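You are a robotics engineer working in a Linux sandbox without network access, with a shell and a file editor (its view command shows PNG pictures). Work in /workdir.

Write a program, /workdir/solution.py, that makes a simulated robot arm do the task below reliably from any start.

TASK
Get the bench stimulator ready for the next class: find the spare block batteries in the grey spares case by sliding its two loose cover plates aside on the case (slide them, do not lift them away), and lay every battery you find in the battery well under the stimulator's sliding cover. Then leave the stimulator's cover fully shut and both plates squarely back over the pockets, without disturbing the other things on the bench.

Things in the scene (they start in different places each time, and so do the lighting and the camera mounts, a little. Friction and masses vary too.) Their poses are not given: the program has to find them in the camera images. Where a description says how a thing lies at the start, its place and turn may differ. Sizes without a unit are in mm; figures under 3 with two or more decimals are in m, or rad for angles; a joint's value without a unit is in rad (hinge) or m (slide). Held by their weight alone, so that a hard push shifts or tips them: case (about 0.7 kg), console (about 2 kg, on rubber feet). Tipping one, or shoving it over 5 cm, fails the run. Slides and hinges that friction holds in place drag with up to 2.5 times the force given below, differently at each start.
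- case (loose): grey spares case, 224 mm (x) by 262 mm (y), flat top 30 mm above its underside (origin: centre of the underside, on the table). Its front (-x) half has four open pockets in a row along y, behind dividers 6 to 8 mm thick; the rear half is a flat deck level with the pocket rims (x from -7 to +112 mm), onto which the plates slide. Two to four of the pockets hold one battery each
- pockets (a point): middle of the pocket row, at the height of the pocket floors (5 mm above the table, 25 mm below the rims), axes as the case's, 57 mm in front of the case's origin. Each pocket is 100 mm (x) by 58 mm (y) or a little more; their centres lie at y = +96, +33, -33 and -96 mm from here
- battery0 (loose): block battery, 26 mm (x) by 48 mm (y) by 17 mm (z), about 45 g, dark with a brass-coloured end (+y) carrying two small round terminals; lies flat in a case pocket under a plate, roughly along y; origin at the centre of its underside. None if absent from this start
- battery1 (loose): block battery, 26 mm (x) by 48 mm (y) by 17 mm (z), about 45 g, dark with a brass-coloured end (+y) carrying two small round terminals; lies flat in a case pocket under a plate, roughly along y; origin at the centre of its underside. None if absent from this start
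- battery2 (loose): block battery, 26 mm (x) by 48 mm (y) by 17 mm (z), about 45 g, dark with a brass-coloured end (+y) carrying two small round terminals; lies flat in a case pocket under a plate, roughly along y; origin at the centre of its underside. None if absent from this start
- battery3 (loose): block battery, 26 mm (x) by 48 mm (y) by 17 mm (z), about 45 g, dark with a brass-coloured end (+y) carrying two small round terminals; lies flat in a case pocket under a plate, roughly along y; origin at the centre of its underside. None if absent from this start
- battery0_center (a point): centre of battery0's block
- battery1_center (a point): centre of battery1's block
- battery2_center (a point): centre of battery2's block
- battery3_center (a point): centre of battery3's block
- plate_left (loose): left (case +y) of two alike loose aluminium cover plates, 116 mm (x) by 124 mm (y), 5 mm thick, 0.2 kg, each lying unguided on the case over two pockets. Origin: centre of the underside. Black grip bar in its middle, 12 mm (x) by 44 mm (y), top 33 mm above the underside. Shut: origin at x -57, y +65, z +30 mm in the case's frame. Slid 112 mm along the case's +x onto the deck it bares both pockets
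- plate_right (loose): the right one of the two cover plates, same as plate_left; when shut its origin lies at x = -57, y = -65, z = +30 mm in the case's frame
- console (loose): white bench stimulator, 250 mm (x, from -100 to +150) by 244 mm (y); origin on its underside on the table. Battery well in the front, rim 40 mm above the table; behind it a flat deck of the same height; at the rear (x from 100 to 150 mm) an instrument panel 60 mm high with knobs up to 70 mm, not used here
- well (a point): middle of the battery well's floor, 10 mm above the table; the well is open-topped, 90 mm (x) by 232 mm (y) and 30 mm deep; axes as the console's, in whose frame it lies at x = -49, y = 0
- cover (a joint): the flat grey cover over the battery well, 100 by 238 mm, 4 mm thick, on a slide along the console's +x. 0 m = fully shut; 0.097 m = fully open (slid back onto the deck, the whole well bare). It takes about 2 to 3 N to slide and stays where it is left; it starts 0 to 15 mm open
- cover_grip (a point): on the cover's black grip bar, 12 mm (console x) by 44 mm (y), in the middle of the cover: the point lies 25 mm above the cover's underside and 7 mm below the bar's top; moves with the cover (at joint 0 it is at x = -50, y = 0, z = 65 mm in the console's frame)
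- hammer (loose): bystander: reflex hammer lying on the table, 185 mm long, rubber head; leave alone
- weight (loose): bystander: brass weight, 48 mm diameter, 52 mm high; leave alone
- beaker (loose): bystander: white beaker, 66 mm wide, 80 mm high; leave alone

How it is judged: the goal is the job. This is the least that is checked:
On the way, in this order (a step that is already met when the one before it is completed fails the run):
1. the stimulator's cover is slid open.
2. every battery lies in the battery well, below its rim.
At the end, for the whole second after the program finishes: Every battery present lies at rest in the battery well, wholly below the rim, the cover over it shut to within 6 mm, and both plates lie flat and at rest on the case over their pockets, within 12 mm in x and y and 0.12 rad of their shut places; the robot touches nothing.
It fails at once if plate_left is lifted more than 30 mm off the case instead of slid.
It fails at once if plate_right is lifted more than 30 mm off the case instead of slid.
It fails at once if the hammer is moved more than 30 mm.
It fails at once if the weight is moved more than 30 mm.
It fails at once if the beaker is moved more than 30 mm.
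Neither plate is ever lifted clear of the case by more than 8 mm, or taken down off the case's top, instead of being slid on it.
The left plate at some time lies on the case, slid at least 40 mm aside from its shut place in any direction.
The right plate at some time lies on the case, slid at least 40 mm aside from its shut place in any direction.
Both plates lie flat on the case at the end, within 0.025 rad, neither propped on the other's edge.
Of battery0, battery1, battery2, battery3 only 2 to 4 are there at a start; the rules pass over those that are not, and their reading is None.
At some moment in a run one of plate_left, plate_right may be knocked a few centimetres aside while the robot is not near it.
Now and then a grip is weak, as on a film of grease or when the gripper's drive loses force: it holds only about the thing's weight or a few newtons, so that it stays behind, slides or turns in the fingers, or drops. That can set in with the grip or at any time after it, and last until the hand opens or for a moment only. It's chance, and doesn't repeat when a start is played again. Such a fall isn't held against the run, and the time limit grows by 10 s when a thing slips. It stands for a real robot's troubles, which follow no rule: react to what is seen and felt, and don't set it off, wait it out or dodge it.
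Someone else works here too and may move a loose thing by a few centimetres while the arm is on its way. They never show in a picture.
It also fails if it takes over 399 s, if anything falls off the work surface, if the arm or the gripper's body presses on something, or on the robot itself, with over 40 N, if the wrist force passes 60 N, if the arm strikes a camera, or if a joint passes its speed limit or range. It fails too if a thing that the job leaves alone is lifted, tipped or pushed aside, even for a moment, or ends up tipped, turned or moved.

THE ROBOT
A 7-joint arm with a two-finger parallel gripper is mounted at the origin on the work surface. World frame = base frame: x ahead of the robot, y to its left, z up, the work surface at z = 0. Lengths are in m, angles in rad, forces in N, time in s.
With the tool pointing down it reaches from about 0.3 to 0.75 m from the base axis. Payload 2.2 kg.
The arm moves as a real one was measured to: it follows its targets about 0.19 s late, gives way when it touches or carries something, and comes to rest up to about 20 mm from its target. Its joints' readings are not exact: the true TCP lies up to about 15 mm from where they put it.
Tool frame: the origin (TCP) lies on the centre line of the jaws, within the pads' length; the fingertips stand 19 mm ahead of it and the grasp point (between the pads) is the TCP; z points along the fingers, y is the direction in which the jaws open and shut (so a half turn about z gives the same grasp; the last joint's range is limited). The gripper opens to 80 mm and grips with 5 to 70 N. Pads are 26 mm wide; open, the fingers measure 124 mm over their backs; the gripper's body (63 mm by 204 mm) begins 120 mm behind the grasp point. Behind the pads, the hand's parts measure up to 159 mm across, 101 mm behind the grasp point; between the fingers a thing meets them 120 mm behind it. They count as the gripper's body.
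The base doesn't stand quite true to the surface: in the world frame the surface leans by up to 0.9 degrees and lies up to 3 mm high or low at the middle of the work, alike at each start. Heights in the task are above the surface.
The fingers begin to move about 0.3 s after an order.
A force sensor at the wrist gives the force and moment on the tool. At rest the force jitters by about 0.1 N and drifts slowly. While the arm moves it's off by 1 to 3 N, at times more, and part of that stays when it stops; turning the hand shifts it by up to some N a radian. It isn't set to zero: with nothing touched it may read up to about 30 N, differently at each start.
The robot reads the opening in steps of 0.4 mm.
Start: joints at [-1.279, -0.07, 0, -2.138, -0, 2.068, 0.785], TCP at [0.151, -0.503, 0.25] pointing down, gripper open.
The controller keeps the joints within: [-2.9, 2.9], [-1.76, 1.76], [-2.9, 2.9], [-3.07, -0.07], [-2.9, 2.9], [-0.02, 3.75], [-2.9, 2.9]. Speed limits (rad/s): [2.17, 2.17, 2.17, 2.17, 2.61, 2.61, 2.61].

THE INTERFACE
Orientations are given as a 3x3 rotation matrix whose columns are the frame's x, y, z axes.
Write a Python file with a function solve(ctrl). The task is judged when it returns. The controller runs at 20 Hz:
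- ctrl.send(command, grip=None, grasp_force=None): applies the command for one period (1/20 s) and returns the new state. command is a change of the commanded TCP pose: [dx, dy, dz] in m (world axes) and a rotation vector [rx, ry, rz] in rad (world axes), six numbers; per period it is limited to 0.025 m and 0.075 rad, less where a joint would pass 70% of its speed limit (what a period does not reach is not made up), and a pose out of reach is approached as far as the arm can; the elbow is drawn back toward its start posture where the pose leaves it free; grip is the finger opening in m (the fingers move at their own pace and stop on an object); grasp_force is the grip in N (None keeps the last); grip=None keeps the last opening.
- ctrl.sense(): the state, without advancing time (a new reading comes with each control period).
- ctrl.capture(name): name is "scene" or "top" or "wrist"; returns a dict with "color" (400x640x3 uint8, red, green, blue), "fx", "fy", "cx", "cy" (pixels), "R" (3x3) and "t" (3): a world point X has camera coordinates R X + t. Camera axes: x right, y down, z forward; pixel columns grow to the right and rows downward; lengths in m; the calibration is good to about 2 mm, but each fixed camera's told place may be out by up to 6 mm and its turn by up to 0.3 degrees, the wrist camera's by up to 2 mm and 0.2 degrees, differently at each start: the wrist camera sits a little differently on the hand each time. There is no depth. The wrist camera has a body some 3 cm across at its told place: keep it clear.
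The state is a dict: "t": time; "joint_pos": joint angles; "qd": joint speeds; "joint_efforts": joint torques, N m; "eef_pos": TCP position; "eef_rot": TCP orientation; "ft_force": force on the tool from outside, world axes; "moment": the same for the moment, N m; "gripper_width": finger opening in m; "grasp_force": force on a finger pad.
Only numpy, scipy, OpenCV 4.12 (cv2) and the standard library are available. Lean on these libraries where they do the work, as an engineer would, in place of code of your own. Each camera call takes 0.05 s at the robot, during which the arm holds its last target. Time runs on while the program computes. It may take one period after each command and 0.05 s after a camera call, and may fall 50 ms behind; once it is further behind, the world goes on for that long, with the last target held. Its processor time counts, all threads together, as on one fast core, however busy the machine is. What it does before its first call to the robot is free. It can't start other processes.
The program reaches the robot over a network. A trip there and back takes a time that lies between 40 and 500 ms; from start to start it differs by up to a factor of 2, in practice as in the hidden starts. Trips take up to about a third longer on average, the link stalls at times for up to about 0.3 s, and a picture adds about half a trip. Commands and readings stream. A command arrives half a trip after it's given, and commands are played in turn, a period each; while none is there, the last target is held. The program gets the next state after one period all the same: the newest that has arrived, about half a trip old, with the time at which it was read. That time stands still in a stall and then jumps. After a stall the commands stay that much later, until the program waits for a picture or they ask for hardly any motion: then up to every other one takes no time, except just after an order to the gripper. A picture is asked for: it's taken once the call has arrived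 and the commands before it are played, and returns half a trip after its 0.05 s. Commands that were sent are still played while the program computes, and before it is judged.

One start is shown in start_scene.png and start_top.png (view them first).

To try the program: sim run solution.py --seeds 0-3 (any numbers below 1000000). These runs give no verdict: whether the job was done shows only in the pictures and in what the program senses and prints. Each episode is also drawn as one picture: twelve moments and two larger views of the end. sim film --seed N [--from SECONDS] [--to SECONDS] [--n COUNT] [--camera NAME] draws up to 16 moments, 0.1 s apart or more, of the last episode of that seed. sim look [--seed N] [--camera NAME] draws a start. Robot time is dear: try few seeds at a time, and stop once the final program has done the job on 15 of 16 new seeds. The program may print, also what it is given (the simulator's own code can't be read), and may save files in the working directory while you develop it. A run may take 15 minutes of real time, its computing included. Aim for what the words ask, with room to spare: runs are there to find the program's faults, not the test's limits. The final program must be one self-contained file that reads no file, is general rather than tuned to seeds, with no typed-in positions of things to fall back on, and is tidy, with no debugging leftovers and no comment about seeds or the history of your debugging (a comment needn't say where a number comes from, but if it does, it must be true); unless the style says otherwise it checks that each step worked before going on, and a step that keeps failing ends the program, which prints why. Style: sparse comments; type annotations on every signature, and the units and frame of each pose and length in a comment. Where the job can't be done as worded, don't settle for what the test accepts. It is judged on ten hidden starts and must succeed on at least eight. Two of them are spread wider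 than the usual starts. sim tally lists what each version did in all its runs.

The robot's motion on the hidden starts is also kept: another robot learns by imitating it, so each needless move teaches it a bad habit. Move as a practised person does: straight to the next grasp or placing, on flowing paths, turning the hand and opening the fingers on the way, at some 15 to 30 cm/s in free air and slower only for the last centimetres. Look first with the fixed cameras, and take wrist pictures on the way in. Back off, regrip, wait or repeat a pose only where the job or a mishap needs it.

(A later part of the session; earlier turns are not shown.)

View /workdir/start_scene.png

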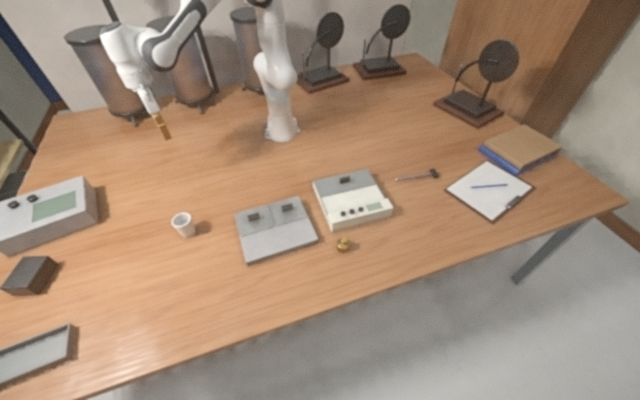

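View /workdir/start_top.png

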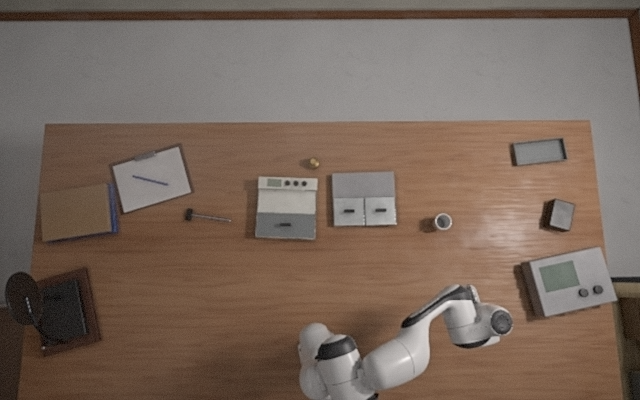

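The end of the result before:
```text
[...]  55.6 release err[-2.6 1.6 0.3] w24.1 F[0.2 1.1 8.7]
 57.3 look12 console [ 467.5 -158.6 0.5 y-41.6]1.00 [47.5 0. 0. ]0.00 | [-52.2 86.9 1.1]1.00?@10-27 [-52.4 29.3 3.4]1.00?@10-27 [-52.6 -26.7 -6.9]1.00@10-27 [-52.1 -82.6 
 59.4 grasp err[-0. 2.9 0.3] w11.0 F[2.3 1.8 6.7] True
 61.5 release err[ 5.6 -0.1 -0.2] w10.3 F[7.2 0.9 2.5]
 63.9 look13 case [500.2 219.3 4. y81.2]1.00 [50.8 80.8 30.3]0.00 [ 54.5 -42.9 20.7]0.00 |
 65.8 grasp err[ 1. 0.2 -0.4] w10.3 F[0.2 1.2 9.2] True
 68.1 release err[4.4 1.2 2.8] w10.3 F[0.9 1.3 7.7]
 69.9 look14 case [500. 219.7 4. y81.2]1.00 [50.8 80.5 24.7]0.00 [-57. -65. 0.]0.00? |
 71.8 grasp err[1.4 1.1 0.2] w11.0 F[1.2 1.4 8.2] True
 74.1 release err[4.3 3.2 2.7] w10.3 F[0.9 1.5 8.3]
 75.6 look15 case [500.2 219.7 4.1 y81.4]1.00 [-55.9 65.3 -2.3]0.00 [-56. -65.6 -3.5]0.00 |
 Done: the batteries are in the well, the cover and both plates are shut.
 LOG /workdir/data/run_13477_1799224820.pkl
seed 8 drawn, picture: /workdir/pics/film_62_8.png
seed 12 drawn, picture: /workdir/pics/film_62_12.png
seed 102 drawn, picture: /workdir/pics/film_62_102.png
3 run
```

```bash
cd /workdir && md5sum solution.py && wc -l solution.py && sim run solution.py --seeds 104-107 | tee -a dev/final.txt
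```

```text
a455228985b6c3effed51286879476e3  solution.py
1267 solution.py
seed 104: ran (80.87 s, 1.06 s of it while the program computed)
  peaks (forces smoothed over 0.04 s; joint_speed as a share of its limit): {'wrist_N': 7.28, 'joint_speed': 0.6}; upsets: ['plate_left knocked at 28.1 s']
  printed:
    Done: the batteries are in the well, the cover and both plates are shut.
seed 105: ran (77.74 s, 0.41 s of it while the program computed)
  peaks (forces smoothed over 0.04 s; joint_speed as a share of its limit): {'wrist_N': 6.37, 'joint_speed': 0.6}; upsets: ['console was moved 29 mm at 3.0 s', 'plate_left knocked at 29.4 s']
  printed:
    Done: the batteries are in the well, the cover and both plates are shut.
seed 106: ran (69.12 s, 0.78 s of it while the program computed)
  peaks (forces smoothed over 0.04 s; joint_speed as a share of its limit): {'wrist_N': 6.62, 'joint_speed': 0.44}; upsets: ['plate_left knocked at 44.5 s']
  printed:
    Done: the batteries are in the well, the cover and both plates are shut.
seed 107: ran (68.95 s, 0.47 s of it while the program computed)
  peaks (forces smoothed over 0.04 s; joint_speed as a share of its limit): {'wrist_N': 5.95, 'joint_speed': 0.37}; upsets: ['plate_left knocked at 52.8 s']
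  printed:
    Done: the batteries are in the well, the cover and both plates are shut.
seed 104 drawn, picture: /workdir/pics/film_66_104.png
seed 105 drawn, picture: /workdir/pics/film_66_105.png
seed 106 drawn, picture: /workdir/pics/film_66_106.png
seed 107 drawn, picture: /workdir/pics/film_66_107.png
4 run
```

View /workdir/pics/film_66_104.png

View /workdir/pics/film_66_105.png

View /workdir/pics/film_66_106.png

View /workdir/pics/film_66_107.png

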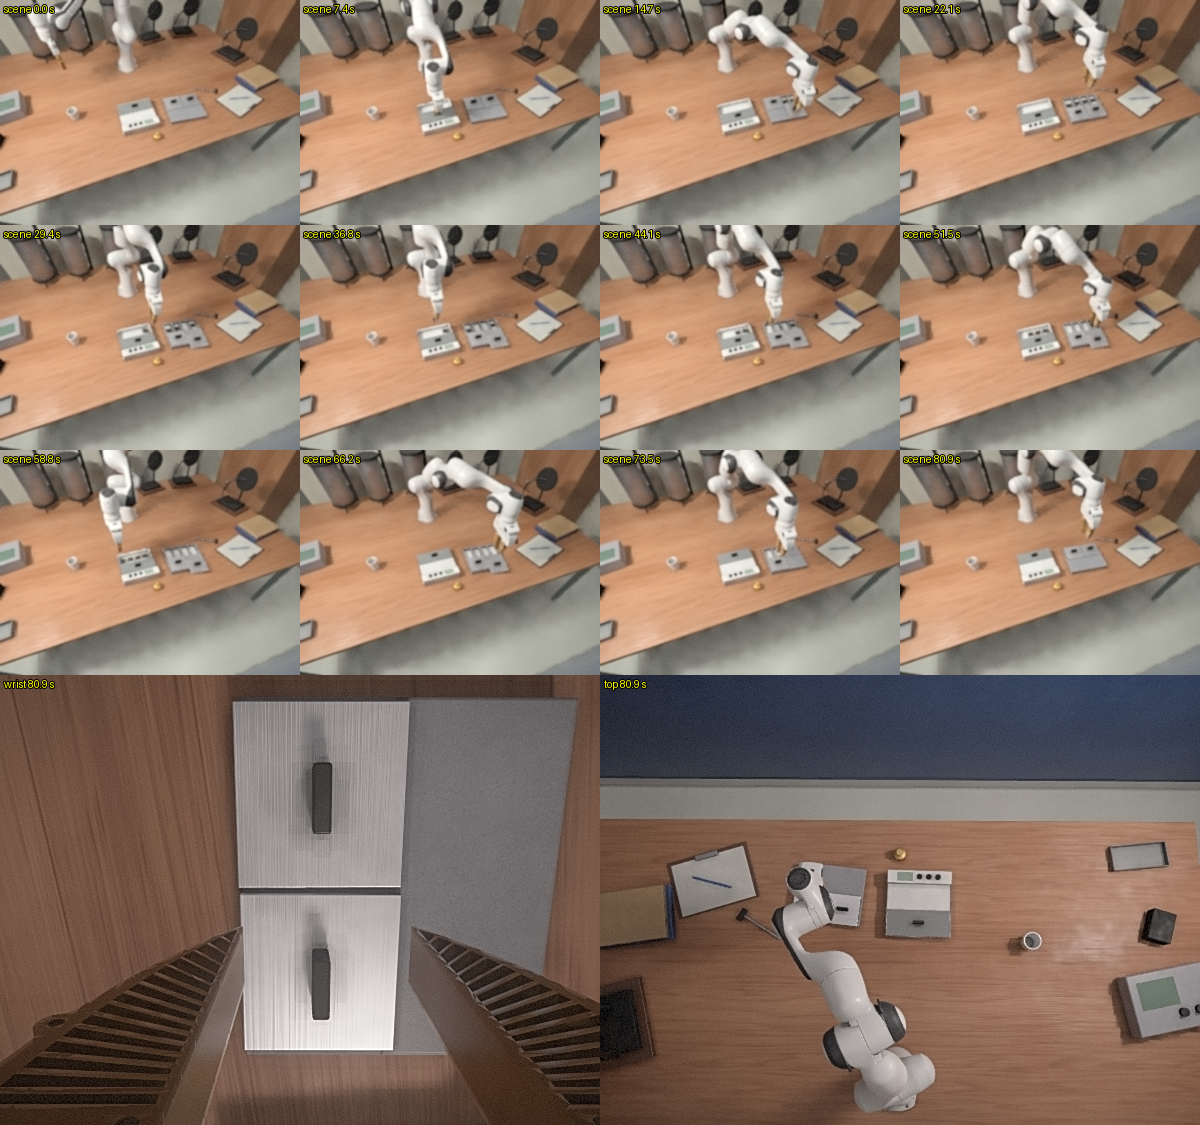

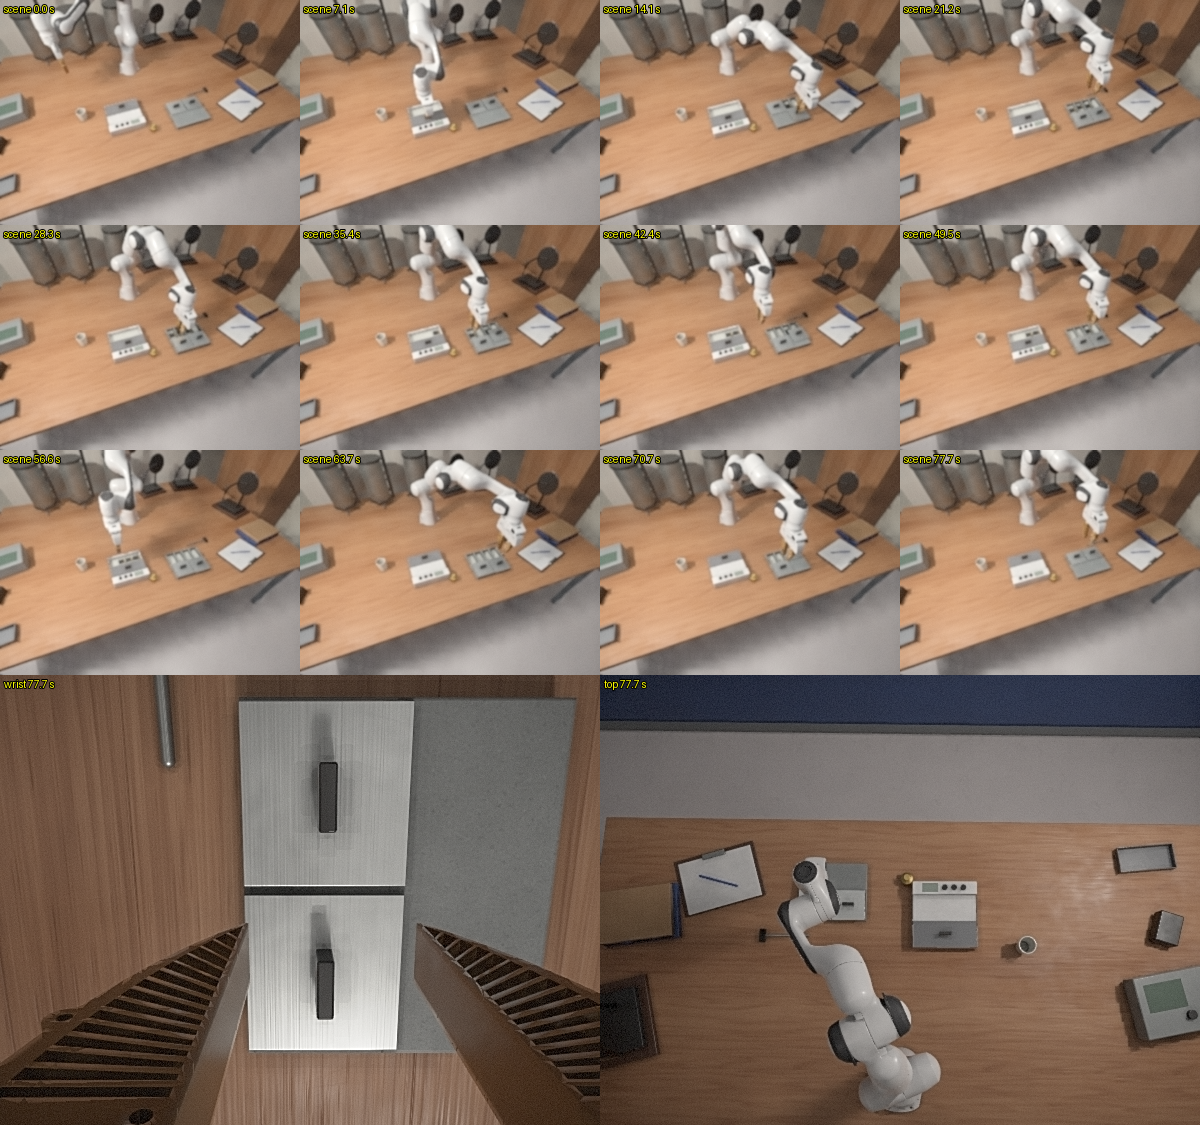

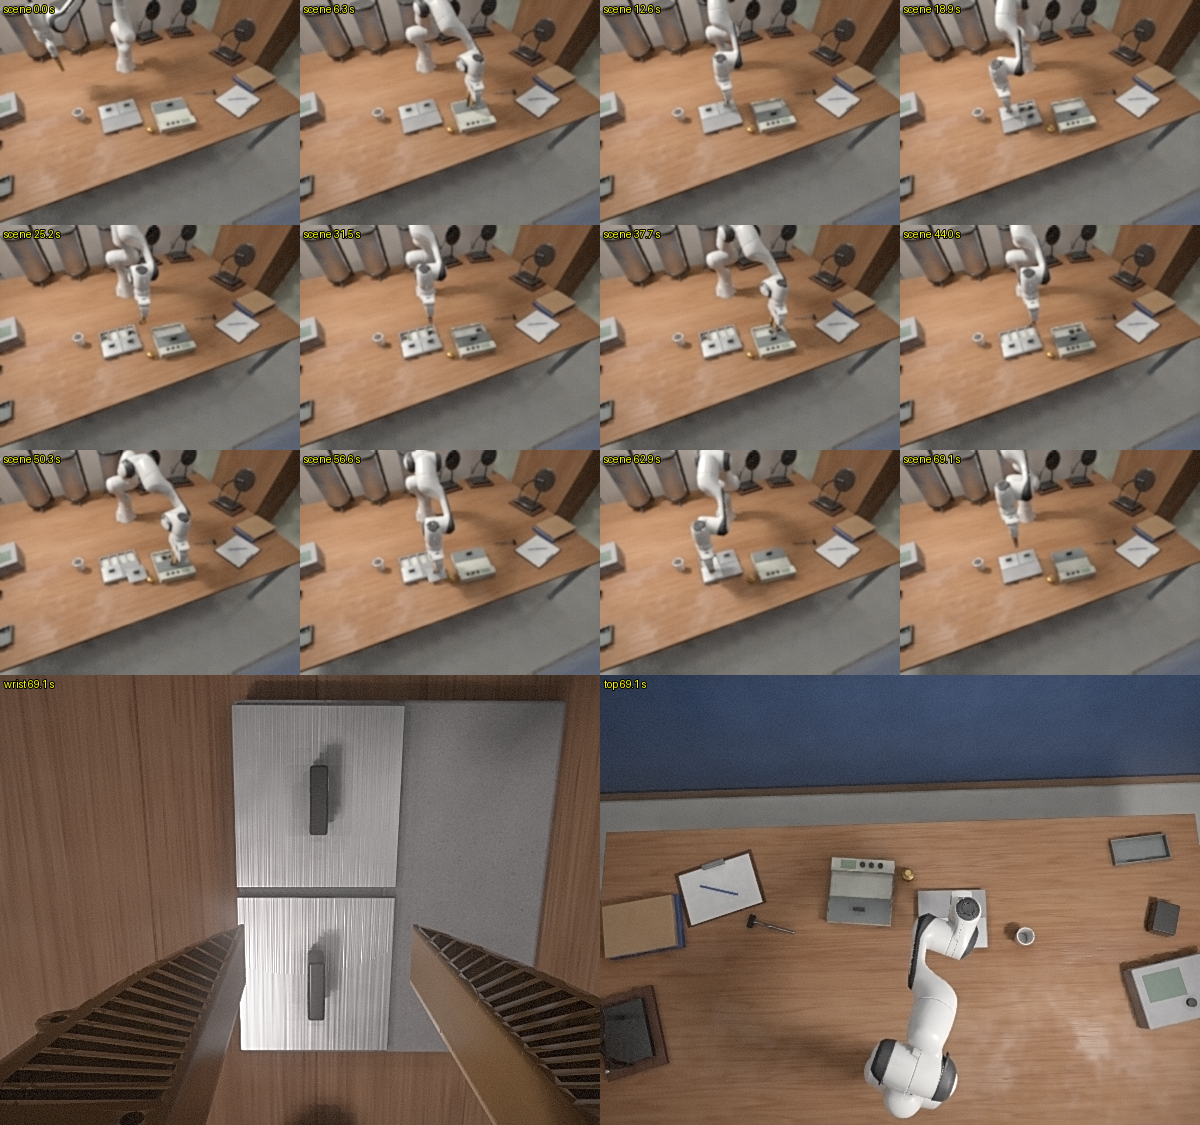

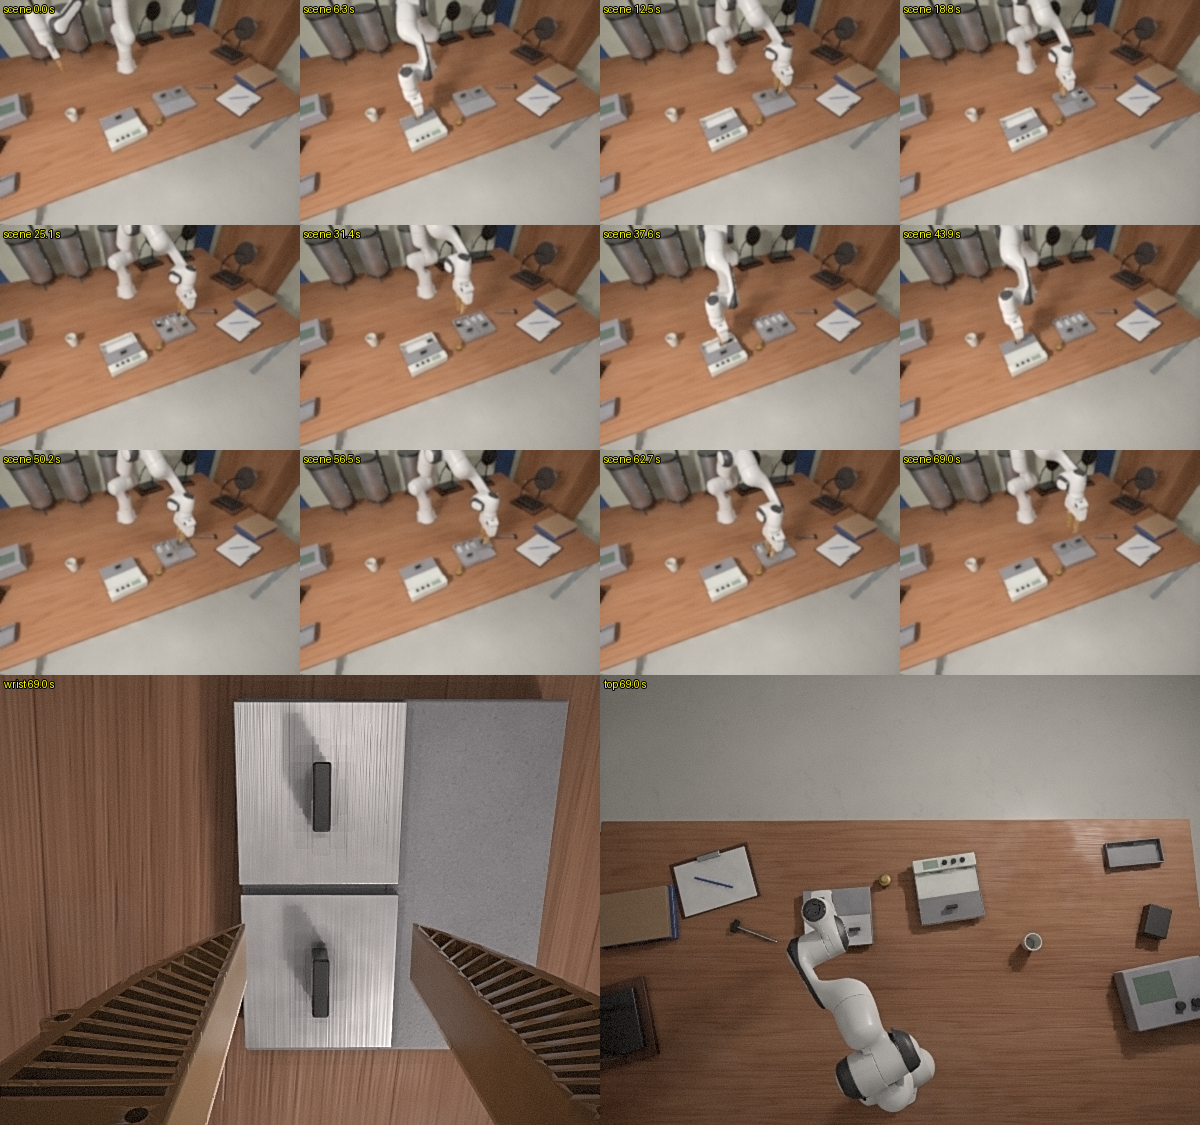

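```bash
cd /workdir && sim run solution.py --seeds 108-111 | tee -a dev/final.txt
```

```text
seed 108: ran (72.38 s, 0.73 s of it while the program computed)
  peaks (forces smoothed over 0.04 s; joint_speed as a share of its limit): {'wrist_N': 7.97, 'joint_speed': 0.38}; upsets: ['console was moved 27 mm at 2.9 s', 'plate_left knocked at 52.2 s']
  printed:
    Done: the batteries are in the well, the cover and both plates are shut.
seed 109: ran (62.28 s, 0.63 s of it while the program computed)
  peaks (forces smoothed over 0.04 s; joint_speed as a share of its limit): {'wrist_N': 7.69, 'joint_speed': 0.61}
  printed:
    Done: the batteries are in the well, the cover and both plates are shut.
seed 110: ran (60.65 s, 0.28 s of it while the program computed)
  peaks (forces smoothed over 0.04 s; joint_speed as a share of its limit): {'wrist_N': 6.47, 'joint_speed': 0.39}
  printed:
    Done: the batteries are in the well, the cover and both plates are shut.
seed 111: ran (55.9 s, 0.51 s of it while the program computed)
  peaks (forces smoothed over 0.04 s; joint_speed as a share of its limit): {'wrist_N': 7.62, 'joint_speed': 0.37}; upsets: ['plate_left knocked at 15.0 s']
  printed:
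    Done: the batteries are in the well, the cover and both plates are shut.
seed 108 drawn, picture: /workdir/pics/film_70_108.png
seed 109 drawn, picture: /workdir/pics/film_70_109.png
seed 110 drawn, picture: /workdir/pics/film_70_110.png
seed 111 drawn, picture: /workdir/pics/film_70_111.png
4 run
```

View /workdir/pics/film_70_108.png

View /workdir/pics/film_70_109.png

View /workdir/pics/film_70_110.png

View /workdir/pics/film_70_111.png

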